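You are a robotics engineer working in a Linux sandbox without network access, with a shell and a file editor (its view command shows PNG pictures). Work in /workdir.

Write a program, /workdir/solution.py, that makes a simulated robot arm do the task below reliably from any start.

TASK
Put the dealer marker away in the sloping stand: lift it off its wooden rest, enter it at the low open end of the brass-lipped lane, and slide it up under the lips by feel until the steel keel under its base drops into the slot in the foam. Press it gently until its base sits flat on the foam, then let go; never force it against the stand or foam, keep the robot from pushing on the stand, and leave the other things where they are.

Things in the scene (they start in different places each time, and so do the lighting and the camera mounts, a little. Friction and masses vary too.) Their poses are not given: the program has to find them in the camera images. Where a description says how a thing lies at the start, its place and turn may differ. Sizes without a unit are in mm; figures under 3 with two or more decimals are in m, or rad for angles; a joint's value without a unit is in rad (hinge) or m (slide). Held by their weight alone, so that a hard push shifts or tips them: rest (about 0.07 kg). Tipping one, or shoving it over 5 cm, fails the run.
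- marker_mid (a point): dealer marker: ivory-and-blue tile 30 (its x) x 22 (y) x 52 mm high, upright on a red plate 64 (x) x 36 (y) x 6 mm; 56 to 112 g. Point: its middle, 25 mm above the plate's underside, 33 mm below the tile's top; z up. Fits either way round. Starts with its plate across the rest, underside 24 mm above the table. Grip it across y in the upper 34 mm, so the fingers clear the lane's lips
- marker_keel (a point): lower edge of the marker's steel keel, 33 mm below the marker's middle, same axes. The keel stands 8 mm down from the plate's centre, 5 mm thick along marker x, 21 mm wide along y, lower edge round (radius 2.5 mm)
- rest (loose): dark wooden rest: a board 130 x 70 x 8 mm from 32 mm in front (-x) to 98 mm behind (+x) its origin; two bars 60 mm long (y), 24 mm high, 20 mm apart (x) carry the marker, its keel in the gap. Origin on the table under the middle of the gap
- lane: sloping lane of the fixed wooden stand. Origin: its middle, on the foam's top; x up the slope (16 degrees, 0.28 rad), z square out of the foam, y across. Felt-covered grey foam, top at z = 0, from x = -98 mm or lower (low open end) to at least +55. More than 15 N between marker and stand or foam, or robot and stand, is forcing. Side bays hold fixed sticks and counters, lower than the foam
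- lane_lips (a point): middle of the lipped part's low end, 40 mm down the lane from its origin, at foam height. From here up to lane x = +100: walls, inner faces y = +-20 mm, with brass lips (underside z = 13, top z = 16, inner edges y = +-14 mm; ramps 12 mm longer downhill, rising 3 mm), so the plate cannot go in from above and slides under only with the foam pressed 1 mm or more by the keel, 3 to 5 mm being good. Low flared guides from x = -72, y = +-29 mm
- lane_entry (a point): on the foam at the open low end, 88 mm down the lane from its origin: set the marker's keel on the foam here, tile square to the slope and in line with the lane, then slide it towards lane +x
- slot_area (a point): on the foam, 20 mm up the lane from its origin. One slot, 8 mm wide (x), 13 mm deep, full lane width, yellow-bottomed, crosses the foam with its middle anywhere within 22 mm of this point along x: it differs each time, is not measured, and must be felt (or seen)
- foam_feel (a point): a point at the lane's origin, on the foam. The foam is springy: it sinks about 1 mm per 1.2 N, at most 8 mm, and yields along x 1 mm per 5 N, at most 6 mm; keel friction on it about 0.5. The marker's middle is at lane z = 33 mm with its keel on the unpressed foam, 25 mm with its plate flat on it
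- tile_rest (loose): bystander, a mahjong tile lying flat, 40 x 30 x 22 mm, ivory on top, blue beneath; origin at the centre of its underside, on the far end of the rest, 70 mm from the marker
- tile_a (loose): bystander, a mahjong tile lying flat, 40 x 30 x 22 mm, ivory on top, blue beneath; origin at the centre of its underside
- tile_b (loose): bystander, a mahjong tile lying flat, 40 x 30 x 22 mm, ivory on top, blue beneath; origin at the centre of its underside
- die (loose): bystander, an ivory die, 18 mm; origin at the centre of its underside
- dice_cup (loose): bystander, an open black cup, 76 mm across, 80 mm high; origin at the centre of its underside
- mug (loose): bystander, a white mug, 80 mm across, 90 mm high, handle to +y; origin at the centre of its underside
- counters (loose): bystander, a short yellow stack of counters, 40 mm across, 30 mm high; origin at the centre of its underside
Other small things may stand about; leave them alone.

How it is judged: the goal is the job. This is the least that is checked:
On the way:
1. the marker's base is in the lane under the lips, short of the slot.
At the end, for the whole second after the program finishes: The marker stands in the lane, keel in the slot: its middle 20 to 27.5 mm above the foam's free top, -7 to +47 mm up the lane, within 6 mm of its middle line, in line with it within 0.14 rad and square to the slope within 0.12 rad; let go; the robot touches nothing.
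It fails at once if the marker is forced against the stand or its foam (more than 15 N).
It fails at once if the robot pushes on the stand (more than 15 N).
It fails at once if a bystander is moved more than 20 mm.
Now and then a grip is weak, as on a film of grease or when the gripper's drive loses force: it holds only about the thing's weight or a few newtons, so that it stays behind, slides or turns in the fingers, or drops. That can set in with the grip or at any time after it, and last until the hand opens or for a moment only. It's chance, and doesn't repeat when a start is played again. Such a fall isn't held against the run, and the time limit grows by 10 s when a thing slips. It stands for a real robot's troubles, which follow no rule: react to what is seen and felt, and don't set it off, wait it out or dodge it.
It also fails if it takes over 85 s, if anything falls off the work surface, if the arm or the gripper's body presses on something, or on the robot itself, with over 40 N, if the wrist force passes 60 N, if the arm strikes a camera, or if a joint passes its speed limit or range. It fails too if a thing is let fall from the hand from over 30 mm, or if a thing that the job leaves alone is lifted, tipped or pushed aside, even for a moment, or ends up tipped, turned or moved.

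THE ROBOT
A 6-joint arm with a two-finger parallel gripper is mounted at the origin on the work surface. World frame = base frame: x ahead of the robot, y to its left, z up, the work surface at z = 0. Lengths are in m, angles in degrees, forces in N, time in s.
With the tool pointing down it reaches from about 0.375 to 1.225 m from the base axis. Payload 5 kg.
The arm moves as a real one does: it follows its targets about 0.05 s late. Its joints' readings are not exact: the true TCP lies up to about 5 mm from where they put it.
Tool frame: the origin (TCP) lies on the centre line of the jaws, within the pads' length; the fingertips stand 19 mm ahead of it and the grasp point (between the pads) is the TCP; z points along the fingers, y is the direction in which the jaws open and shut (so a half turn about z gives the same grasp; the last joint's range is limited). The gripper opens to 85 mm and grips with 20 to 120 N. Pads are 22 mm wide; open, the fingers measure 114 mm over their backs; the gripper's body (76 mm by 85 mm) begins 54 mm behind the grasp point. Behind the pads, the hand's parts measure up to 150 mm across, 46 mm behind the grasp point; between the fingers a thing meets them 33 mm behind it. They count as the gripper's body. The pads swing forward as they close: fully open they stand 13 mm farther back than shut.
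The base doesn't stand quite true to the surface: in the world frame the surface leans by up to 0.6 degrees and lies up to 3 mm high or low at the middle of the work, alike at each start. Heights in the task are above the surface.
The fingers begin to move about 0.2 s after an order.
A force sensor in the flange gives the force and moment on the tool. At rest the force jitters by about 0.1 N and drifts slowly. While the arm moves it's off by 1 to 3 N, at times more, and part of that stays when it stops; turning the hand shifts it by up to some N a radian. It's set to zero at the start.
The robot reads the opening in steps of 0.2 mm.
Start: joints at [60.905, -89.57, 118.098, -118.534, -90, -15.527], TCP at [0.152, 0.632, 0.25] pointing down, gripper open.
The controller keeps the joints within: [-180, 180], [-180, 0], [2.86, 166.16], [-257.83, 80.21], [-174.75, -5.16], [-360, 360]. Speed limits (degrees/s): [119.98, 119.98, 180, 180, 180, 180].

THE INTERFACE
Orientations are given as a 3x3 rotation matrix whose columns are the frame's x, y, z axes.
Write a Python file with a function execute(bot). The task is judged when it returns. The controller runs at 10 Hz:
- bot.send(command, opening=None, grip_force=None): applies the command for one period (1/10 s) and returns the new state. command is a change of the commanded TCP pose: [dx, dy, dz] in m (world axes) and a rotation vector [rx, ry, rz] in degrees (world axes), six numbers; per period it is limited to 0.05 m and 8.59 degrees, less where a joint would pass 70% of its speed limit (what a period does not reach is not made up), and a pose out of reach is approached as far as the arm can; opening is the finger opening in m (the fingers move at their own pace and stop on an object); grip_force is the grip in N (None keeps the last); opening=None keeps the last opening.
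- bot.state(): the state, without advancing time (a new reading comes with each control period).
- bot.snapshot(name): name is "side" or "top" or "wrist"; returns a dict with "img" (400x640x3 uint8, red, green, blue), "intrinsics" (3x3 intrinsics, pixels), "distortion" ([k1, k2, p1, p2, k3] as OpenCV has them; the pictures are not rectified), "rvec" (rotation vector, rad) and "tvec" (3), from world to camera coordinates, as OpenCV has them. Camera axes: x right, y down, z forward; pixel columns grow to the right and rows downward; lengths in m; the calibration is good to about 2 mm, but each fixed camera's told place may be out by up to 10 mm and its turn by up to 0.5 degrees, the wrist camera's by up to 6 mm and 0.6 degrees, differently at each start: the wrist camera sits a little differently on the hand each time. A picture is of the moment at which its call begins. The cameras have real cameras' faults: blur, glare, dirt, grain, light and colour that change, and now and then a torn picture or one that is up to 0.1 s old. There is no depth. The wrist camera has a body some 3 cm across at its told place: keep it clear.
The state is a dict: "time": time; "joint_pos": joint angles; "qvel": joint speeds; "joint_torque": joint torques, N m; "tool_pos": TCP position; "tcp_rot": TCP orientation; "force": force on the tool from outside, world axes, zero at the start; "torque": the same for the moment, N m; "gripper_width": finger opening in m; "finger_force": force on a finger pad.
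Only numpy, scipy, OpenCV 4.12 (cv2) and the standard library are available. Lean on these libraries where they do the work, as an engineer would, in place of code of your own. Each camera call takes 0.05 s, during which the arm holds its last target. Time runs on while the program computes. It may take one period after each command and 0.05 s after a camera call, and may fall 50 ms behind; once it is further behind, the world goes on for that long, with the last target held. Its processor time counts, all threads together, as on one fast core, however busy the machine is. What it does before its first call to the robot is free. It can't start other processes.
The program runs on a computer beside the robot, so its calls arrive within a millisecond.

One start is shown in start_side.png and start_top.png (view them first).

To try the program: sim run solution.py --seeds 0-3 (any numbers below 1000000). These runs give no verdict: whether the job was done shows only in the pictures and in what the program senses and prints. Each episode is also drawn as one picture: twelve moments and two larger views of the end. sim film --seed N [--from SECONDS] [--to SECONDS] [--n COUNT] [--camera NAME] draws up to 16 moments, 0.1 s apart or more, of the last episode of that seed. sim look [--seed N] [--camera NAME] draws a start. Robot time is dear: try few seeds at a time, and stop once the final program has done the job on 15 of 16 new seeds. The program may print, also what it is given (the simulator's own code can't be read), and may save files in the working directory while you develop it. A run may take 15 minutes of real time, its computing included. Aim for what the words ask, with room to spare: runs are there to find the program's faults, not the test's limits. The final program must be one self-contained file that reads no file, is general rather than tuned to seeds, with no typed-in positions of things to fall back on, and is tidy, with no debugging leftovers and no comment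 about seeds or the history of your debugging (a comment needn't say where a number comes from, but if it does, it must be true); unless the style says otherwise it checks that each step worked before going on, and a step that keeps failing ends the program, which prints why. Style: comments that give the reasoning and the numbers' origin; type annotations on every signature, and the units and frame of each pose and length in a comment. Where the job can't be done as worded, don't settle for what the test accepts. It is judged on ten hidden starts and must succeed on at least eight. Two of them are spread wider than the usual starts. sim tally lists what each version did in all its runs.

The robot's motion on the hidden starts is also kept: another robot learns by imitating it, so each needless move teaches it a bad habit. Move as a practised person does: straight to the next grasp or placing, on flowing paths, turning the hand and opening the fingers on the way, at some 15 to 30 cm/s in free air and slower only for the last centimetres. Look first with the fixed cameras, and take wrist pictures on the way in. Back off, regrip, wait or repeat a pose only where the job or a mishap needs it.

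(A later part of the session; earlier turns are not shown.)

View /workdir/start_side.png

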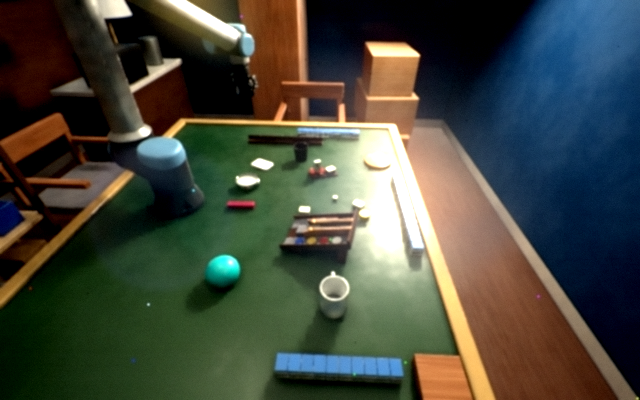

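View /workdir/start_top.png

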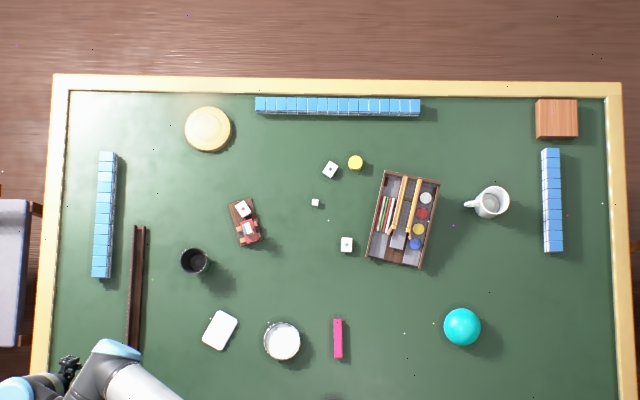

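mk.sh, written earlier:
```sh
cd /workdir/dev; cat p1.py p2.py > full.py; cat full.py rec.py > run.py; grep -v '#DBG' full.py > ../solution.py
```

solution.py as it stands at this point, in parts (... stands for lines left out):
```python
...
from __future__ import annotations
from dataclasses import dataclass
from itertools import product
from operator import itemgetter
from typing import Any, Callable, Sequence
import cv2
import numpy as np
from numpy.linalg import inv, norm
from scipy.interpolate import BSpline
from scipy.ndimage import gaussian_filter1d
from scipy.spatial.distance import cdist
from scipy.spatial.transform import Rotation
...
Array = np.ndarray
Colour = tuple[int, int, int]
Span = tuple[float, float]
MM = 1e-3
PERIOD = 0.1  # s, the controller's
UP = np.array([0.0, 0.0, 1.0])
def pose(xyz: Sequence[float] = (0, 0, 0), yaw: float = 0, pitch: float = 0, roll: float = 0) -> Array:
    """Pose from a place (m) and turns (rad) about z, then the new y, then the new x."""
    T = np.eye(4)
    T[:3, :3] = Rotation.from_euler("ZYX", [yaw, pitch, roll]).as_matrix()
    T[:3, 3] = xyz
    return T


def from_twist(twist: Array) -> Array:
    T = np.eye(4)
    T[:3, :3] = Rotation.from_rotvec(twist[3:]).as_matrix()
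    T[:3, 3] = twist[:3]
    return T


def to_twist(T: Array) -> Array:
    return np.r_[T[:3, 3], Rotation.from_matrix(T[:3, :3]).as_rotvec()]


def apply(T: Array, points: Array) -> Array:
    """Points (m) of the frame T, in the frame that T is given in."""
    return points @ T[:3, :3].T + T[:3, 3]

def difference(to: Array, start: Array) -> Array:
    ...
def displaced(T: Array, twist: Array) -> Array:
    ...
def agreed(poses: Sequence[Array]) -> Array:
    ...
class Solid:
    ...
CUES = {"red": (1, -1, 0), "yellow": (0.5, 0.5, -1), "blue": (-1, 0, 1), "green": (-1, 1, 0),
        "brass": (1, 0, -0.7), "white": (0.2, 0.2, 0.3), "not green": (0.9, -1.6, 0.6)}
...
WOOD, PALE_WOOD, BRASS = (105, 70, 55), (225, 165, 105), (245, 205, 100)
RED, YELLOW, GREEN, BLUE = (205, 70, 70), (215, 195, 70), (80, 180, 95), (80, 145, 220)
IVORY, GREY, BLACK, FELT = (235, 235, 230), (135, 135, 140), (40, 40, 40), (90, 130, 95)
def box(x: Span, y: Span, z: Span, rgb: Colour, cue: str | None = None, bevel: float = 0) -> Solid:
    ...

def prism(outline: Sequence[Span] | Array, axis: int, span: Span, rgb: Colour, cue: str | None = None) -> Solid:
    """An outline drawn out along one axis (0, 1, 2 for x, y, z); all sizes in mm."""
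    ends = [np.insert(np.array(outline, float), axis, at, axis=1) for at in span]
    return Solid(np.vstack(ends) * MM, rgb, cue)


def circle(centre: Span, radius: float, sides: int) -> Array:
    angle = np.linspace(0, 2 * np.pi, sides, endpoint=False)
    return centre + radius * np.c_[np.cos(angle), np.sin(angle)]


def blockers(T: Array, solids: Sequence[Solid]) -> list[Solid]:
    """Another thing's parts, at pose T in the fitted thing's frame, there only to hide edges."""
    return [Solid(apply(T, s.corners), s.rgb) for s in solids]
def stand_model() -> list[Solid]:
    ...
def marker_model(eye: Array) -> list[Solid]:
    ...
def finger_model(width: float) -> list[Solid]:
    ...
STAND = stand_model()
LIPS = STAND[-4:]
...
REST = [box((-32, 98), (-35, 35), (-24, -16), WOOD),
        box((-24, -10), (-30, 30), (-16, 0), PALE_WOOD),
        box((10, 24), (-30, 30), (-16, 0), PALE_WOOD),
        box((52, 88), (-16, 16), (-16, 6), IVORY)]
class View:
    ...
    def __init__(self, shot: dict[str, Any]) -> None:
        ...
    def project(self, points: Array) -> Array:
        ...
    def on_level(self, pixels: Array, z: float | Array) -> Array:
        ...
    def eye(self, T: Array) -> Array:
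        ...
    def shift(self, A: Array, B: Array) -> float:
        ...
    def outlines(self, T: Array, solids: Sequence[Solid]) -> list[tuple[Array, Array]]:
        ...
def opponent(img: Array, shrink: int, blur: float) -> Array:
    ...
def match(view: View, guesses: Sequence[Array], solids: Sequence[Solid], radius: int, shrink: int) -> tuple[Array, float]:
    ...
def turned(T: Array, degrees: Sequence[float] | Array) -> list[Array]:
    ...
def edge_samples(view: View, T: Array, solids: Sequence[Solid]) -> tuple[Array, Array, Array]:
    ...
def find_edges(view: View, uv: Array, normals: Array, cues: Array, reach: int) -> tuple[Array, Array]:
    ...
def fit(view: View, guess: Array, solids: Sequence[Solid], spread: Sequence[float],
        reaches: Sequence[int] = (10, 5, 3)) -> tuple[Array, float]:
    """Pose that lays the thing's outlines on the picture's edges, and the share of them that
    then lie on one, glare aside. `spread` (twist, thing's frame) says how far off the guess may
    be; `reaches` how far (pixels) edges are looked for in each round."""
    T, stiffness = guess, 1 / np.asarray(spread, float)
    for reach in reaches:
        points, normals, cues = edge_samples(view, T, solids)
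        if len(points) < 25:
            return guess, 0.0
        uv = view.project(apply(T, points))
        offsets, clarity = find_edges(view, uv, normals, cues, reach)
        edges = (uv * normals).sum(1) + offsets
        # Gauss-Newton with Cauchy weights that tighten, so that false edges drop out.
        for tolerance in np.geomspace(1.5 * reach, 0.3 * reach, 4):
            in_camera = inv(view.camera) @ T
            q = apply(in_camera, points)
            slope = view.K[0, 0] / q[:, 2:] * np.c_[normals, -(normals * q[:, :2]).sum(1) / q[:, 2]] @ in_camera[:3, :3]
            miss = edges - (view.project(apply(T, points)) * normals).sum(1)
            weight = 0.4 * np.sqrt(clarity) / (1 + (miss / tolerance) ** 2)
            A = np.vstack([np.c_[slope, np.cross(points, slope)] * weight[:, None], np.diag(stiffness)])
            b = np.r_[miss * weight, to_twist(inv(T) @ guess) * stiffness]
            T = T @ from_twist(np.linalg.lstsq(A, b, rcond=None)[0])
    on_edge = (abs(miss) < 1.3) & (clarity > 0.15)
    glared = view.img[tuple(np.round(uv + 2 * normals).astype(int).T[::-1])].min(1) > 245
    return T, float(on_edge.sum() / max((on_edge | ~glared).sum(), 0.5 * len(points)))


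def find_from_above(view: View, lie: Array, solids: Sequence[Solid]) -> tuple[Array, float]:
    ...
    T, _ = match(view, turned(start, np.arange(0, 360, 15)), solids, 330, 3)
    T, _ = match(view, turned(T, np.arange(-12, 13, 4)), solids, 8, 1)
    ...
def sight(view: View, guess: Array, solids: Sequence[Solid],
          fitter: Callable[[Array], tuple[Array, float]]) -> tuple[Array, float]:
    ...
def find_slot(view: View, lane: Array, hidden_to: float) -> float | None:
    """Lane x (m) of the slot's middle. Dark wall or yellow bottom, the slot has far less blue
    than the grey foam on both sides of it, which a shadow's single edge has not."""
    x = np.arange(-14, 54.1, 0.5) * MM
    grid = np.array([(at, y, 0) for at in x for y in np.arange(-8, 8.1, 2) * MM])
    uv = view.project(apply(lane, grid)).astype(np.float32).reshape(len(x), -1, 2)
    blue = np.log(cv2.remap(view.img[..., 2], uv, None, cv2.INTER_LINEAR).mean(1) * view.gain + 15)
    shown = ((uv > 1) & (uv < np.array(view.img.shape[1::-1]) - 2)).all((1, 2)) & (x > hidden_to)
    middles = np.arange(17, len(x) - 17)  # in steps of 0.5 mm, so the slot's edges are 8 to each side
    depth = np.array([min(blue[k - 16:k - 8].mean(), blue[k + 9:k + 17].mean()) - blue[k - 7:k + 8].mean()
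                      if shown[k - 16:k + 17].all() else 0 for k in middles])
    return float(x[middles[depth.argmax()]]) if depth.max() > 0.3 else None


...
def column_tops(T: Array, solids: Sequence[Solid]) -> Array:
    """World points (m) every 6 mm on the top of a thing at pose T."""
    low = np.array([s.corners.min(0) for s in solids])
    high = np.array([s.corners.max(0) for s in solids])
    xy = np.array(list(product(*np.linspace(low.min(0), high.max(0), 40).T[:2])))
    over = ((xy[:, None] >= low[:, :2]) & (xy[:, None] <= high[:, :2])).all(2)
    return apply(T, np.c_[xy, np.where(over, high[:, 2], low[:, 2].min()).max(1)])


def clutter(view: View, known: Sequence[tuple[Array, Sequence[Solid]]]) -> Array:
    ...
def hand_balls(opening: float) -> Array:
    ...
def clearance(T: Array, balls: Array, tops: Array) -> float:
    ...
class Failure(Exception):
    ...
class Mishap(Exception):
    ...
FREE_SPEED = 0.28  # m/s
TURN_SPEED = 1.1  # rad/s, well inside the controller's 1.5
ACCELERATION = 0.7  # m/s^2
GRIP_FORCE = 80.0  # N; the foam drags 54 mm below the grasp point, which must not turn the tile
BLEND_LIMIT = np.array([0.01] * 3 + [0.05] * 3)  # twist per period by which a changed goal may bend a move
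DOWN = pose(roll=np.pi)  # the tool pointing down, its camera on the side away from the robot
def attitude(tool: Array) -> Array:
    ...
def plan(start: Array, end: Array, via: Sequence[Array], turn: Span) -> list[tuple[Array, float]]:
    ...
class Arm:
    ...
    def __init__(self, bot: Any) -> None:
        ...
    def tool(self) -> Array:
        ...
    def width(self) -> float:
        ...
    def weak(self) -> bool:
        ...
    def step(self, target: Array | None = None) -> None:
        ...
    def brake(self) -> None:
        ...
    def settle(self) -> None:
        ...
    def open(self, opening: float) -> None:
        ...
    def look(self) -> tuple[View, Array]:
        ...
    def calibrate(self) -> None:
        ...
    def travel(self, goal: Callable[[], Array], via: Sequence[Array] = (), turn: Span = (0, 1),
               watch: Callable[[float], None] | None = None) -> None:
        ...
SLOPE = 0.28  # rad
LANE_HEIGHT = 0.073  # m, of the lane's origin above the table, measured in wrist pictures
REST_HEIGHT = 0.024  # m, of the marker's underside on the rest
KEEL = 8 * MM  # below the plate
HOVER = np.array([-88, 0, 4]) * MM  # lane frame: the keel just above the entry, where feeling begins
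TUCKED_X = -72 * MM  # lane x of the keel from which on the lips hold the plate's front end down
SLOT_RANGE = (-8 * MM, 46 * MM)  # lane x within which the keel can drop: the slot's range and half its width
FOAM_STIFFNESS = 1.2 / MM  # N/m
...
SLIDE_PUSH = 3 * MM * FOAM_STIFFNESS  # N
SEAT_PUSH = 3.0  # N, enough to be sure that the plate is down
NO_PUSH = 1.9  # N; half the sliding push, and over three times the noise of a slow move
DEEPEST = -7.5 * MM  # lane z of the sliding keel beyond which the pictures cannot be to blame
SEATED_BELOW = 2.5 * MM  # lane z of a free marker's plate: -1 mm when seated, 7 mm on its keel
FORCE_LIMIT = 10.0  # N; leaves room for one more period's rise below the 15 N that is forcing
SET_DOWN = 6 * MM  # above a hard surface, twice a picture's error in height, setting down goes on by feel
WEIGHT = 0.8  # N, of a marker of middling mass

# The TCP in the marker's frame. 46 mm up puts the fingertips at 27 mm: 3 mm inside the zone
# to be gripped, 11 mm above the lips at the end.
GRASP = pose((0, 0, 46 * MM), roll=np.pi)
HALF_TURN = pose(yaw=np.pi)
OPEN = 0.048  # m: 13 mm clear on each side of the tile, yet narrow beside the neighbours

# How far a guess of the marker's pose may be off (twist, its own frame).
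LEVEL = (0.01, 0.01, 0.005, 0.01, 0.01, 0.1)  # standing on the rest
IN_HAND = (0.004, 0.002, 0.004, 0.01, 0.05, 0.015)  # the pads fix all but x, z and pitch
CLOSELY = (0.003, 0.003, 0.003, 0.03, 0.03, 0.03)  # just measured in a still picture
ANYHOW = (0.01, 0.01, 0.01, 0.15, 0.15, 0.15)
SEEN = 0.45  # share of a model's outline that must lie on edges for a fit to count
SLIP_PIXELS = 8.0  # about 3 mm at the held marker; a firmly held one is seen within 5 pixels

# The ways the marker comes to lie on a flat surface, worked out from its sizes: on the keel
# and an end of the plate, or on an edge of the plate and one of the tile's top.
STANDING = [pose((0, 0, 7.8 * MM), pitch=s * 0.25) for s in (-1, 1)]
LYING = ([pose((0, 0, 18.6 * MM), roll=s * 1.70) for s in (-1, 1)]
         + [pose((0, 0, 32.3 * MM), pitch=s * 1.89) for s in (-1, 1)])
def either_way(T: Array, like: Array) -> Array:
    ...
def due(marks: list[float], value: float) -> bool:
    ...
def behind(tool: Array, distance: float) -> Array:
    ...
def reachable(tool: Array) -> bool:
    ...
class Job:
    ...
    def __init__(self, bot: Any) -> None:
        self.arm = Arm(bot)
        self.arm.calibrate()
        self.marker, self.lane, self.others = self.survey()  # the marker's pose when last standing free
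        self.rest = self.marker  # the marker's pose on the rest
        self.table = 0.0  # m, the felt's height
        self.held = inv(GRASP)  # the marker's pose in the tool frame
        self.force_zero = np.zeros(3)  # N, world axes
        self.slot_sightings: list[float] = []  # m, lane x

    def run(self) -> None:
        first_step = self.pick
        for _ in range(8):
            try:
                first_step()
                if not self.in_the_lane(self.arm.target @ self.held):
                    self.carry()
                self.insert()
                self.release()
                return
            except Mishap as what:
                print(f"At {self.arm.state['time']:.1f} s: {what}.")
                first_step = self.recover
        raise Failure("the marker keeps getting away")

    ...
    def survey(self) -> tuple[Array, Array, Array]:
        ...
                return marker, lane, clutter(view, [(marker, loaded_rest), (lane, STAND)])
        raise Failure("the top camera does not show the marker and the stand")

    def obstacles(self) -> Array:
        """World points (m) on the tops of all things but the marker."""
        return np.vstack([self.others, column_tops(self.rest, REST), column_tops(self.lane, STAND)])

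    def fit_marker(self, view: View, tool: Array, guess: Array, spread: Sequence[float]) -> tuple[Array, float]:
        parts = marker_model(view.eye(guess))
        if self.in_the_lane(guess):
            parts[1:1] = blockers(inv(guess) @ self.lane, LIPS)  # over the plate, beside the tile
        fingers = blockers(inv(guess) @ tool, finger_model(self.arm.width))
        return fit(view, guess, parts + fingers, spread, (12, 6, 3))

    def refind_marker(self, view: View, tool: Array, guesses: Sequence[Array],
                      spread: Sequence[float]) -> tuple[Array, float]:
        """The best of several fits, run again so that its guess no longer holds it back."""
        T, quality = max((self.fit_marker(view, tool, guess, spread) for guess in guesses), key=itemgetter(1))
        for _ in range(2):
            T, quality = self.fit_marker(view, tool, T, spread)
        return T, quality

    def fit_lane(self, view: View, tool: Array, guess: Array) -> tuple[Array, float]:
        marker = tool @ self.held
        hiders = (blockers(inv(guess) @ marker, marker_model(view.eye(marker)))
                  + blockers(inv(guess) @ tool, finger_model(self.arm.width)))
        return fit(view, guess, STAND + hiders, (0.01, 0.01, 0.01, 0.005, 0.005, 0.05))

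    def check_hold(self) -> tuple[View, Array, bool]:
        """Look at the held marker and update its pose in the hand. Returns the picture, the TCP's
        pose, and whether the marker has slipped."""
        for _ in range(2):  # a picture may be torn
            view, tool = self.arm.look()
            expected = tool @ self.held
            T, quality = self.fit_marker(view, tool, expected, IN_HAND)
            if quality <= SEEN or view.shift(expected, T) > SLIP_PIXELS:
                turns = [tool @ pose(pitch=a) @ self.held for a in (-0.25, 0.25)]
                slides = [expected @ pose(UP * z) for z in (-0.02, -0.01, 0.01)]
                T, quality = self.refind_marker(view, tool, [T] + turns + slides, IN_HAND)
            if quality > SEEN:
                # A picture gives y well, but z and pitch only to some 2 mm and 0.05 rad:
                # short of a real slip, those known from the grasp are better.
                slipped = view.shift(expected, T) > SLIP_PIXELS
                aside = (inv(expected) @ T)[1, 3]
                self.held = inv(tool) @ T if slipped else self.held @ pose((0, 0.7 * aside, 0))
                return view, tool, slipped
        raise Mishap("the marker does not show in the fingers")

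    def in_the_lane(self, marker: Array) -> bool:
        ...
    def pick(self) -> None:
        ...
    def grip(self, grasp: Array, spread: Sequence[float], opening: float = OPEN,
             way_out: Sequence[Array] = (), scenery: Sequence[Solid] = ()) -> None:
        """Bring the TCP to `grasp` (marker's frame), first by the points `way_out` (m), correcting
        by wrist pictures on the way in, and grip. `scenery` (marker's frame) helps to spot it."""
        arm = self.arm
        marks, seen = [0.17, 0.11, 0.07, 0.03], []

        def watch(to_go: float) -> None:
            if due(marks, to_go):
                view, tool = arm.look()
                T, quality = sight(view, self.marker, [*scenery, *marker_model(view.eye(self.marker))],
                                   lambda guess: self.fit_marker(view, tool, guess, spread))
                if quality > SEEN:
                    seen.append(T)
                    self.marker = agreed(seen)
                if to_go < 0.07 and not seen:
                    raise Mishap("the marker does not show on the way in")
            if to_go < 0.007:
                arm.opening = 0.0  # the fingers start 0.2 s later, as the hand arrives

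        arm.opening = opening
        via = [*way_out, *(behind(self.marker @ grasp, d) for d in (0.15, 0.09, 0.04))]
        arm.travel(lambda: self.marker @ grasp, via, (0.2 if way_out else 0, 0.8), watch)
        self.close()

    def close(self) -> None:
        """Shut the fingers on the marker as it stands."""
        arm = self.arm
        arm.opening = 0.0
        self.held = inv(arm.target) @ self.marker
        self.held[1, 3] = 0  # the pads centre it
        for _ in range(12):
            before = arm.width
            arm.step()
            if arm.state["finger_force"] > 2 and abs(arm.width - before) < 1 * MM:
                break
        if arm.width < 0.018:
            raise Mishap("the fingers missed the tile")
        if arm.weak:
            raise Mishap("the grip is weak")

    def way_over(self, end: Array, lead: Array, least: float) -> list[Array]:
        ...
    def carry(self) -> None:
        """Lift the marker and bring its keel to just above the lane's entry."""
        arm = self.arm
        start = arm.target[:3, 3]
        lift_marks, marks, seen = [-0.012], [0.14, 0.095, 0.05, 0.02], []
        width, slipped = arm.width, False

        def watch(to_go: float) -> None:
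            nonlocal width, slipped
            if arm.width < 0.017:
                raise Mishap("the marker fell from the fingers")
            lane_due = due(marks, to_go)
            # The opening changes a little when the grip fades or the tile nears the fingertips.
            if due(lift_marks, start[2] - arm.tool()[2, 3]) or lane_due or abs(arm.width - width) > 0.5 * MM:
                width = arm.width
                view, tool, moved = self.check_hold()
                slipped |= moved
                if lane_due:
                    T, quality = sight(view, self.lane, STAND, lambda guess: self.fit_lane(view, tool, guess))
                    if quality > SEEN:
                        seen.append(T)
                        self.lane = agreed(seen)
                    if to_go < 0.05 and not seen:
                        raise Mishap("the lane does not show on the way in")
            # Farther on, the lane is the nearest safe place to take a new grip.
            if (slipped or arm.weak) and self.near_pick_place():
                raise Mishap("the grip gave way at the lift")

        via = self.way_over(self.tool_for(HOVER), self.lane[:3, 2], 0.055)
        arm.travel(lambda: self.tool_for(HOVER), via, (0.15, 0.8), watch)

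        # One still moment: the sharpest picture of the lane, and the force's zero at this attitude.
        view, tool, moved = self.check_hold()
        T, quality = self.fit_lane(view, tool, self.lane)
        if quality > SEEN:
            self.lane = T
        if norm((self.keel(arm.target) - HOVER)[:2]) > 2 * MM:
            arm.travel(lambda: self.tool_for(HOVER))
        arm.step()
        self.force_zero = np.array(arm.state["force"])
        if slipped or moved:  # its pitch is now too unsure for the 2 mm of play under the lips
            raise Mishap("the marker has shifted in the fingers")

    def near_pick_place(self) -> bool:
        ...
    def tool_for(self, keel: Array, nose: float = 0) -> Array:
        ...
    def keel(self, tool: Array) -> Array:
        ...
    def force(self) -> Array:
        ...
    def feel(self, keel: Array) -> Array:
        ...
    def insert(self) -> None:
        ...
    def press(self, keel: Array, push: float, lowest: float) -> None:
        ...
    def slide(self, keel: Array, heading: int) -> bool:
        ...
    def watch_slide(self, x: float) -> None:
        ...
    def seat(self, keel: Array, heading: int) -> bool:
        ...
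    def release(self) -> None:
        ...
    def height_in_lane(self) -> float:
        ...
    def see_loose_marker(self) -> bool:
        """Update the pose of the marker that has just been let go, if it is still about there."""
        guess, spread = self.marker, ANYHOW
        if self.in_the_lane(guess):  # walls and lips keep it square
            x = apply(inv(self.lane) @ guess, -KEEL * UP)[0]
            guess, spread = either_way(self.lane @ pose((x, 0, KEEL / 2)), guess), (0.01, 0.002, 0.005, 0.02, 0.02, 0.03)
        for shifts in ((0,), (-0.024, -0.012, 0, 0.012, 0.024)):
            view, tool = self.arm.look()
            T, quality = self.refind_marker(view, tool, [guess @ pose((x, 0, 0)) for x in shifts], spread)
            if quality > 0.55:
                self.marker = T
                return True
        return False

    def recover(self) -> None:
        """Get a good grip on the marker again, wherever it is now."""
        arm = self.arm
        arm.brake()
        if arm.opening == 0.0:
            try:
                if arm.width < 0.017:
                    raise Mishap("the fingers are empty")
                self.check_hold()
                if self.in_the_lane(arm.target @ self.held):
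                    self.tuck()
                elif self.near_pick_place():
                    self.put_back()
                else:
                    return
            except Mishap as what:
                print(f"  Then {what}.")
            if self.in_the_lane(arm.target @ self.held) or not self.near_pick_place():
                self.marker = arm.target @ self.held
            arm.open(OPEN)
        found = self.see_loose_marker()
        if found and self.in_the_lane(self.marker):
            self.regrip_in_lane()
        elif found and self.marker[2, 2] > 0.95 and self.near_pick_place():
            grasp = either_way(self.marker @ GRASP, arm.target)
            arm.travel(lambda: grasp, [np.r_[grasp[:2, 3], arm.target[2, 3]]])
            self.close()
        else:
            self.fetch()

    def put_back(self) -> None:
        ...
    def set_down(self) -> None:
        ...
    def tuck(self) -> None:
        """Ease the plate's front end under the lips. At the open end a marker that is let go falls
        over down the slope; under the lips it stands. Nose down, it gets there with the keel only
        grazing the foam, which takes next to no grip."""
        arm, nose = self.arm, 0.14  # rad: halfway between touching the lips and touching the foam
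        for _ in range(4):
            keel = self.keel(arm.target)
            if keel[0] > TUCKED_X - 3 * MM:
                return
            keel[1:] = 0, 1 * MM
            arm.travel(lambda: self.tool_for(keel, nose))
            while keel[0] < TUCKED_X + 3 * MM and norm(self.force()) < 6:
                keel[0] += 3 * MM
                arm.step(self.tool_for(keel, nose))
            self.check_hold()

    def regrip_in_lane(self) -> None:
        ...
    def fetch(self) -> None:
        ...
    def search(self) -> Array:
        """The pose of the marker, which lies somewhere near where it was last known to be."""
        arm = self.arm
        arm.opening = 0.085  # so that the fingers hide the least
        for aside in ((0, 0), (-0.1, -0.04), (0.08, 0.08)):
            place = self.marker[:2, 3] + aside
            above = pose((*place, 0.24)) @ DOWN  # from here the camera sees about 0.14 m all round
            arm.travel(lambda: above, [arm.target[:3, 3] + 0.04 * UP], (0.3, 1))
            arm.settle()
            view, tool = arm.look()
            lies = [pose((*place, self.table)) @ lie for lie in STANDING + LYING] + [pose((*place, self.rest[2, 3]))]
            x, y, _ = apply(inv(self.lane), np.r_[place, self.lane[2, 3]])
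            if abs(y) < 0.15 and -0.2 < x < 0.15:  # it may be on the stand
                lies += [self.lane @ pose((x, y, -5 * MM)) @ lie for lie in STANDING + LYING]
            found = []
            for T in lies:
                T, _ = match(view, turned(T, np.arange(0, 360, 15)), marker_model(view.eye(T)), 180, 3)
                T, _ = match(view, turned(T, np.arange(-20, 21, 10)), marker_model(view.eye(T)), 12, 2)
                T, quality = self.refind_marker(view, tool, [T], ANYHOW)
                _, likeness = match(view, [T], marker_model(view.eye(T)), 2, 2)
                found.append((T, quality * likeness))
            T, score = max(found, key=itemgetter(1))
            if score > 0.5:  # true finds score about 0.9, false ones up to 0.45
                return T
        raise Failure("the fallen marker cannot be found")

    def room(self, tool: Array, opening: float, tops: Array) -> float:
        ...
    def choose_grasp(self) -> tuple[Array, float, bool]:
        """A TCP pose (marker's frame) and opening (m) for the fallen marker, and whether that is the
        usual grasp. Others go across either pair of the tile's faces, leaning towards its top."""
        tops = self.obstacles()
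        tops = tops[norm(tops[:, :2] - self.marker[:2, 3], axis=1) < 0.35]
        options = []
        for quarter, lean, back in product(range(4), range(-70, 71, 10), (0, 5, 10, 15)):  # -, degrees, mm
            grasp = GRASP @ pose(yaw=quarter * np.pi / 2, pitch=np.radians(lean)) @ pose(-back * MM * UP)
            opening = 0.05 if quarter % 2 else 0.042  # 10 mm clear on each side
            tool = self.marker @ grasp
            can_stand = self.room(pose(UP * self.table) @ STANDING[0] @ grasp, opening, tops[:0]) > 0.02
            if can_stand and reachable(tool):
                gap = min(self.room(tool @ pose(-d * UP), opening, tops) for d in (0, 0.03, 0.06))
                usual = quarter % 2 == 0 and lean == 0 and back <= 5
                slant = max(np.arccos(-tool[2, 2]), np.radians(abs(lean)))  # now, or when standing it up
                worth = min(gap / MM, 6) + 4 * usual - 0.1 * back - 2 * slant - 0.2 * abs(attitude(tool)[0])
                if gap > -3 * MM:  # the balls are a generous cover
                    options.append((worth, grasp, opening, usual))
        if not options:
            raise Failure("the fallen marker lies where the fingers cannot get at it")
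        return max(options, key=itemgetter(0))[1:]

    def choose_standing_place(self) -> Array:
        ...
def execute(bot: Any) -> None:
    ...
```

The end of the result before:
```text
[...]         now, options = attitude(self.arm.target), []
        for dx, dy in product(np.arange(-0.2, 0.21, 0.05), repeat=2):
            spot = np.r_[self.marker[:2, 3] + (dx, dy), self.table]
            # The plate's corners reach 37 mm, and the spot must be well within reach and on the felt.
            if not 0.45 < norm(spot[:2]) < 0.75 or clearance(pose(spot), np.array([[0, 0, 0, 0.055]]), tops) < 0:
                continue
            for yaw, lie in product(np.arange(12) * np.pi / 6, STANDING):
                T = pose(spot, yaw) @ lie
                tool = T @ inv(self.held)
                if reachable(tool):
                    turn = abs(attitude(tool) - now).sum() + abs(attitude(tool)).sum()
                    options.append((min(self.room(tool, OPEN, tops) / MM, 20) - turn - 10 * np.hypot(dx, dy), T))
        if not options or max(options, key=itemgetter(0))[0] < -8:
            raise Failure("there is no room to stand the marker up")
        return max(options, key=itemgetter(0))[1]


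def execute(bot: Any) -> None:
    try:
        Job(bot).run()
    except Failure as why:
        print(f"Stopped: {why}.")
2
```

```bash
cd /workdir/dev; python3 - <<'E'
def R(a,b):
    global s
    assert s.count(a)==1,(a,s.count(a)); s=s.replace(a,b)
s=open('p2.py').read()
R('''        raise Mishap("the marker does not show in the fingers")
''','''        if abs(self.arm.width - self.held_width) > 2 * MM:
            raise Mishap("the marker is gone from the fingers")
        return view, tool, False  # the fingers feel it, so the pictures are at fault
''')
R("        self.force_zero = np.zeros(3)","        self.held_width = 0.0  # m, the fingers' opening when they gripped it\n        self.force_zero = np.zeros(3)")
R('''        if arm.width < 0.018:
''','''        self.held_width = arm.width
        if arm.width < EMPTY:
''')
s=s.replace("arm.width < 0.017","arm.width < EMPTY")
R("\n# How far a guess","EMPTY = 0.017  # m; fingers closer than this do not hold the 22 mm tile\n\n# How far a guess")
R('''            while keel[0] < TUCKED_X + 3 * MM and norm(self.force()) < 6:
''','''            free = self.force()
            while keel[0] < TUCKED_X + 3 * MM and norm(self.force() - free) < 6:
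''')
R("is seen within 5 pixels","is seen within some 6 pixels")
R("# true finds score about 0.9, false ones up to 0.45","# the marker scores 0.8 or more, other things under 0.4")
R("World points (m) every 6 mm on the top","A grid of world points (m) on the top")
R('''            guess, spread = either_way(self.lane @ pose((x, 0, KEEL / 2)), guess), (0.01, 0.002, 0.005, 0.02, 0.02, 0.03)
''','''            guess, spread = either_way(self.lane @ pose((x, 0, KEEL / 2)), guess), IN_LANE
''')
R("        if self.in_the_lane(guess):  # walls and lips keep it square\n","        if self.in_the_lane(guess):\n")
R("CLOSELY = ","IN_LANE = (0.01, 0.002, 0.005, 0.02, 0.02, 0.03)  # walls and lips keep it square\nCLOSELY = ")
R('''for quarter, lean, back in product(range(4), range(-70, 71, 10), (0, 5, 10, 15)):  # -, degrees, mm''','''# Quarter turns about the tile, lean in degrees, and mm that the hand is held back to clear the table.
        for quarter, lean, back in product(range(4), range(-70, 71, 10), (0, 5, 10, 15)):''')
R('''    """Lane x (m) of the slot's middle. Dark wall or yellow bottom, the slot has far less blue
    than the grey foam on both sides of it, which a shadow's single edge has not."""''','''    """Lane x (m) of the slot's middle, if it shows beyond lane x `hidden_to` (m). Dark wall or
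    yellow bottom, the slot has far less blue than the grey foam on both sides of it, which a
    shadow's single edge has not."""''')
R('''        """Stop''' if False else '''    def run(self) -> None:
''','''    def run(self) -> None:
        """Do the job; after a mishap, take a new grip and go on from wherever the marker is."""
''')
R('''    def fit_marker(self, view: View, tool: Array, guess: Array, spread: Sequence[float]) -> tuple[Array, float]:
''','''    def fit_marker(self, view: View, tool: Array, guess: Array, spread: Sequence[float]) -> tuple[Array, float]:
        """The marker's pose and the fit's quality, in a wrist picture taken at the TCP pose `tool`."""
''')
R('''guess: Array) -> tuple[Array, float]:
        marker = tool''','''guess: Array) -> tuple[Array, float]:
        """The lane's pose and the fit's quality, in a wrist picture taken at the TCP pose `tool`."""
        marker = tool''')
R("        marks, seen = [0.17, 0.11, 0.07, 0.03], []","        marks, seen = [0.17, 0.11, 0.07, 0.03], []  # m to go at each picture; the poses seen")
R("        lift_marks, marks, seen = [-0.012], [0.14, 0.095, 0.05, 0.02], []","        lift_marks = [-0.012]  # m of sinking: a picture 12 mm up shows whether the marker comes along\n        marks, seen = [0.14, 0.095, 0.05, 0.02], []  # m to go at each picture of the lane; the poses seen")
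open('p2.py','w').write(s)
s=open('p1.py').read()
R("            slope = view.K[0, 0] / q[:, 2:] * np.c_[normals, -(normals * q[:, :2]).sum(1) / q[:, 2]] @ in_camera[:3, :3]\n",
"            slope = np.c_[normals, -(normals * q[:, :2]).sum(1) / q[:, 2]] @ in_camera[:3, :3]\n            slope *= view.K[0, 0] / q[:, 2:]  # pixels along the normal per m that a point moves\n")
R("def from_twist(twist: Array) -> Array:\n",'def from_twist(twist: Array) -> Array:\n    """The pose that a twist stands for."""\n')
R("def to_twist(T: Array) -> Array:\n",'def to_twist(T: Array) -> Array:\n    """The twist that stands for a pose."""\n')
R("sides: int) -> Array:\n",'sides: int) -> Array:\n    """Corners (mm) of a regular polygon."""\n')
open('p1.py','w').write(s)
E
sh mk.sh; cd ..; awk 'length>120' solution.py; grep -n 'DBG\|print' solution.py; sim run solution.py --seeds 135-137; sim run solution.py --seeds 123
```

```text
def match(view: View, guesses: Sequence[Array], solids: Sequence[Solid], radius: int, shrink: int) -> tuple[Array, float]:
551:        print("The fingertips do not show clearly; using the wrist camera's told place.")
665:                print(f"At {self.arm.state['time']:.1f} s: {what}.")
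969:        print(f"Seated, as {'seen' if seen else 'felt'}: the plate is at lane x {x:.1f}, y {y:.1f}, z {z:.1f} mm.")
1007:                print(f"  Then {what}.")
1169:        print(f"Stopped: {why}.")
seed 135: ran (15.27 s, 0.22 s of it while the program computed)
  peaks (forces smoothed over 0.04 s; joint_speed as a share of its limit): {'wrist_N': 6.23, 'joint_speed': 0.33}
  printed:
    Seated, as seen: the plate is at lane x 22.5, y -0.7, z -1.8 mm.
seed 136: ran (14.87 s, 0.17 s of it while the program computed)
  peaks (forces smoothed over 0.04 s; joint_speed as a share of its limit): {'wrist_N': 6.79, 'joint_speed': 0.38}
  printed:
    Seated, as seen: the plate is at lane x 7.4, y -0.5, z -1.4 mm.
seed 137: ran (14.53 s, 0.23 s of it while the program computed)
  peaks (forces smoothed over 0.04 s; joint_speed as a share of its limit): {'wrist_N': 6.38, 'joint_speed': 0.4}
  printed:
    Seated, as seen: the plate is at lane x 7.3, y -1.3, z -2.3 mm.
seed 135 drawn, picture: /workdir/pics/film_32_135.png
seed 136 drawn, picture: /workdir/pics/film_32_136.png
seed 137 drawn, picture: /workdir/pics/film_32_137.png
3 run
seed 123: ran (16.02 s, 0.27 s of it while the program computed)
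  peaks (forces smoothed over 0.04 s; joint_speed as a share of its limit): {'wrist_N': 5.93, 'joint_speed': 0.36}
  printed:
    At 4.7 s: the grip gave way at the lift.
    Seated, as seen: the plate is at lane x 6.1, y -0.4, z -0.7 mm.
seed 123 drawn, picture: /workdir/pics/film_33_123.png
1 run
```

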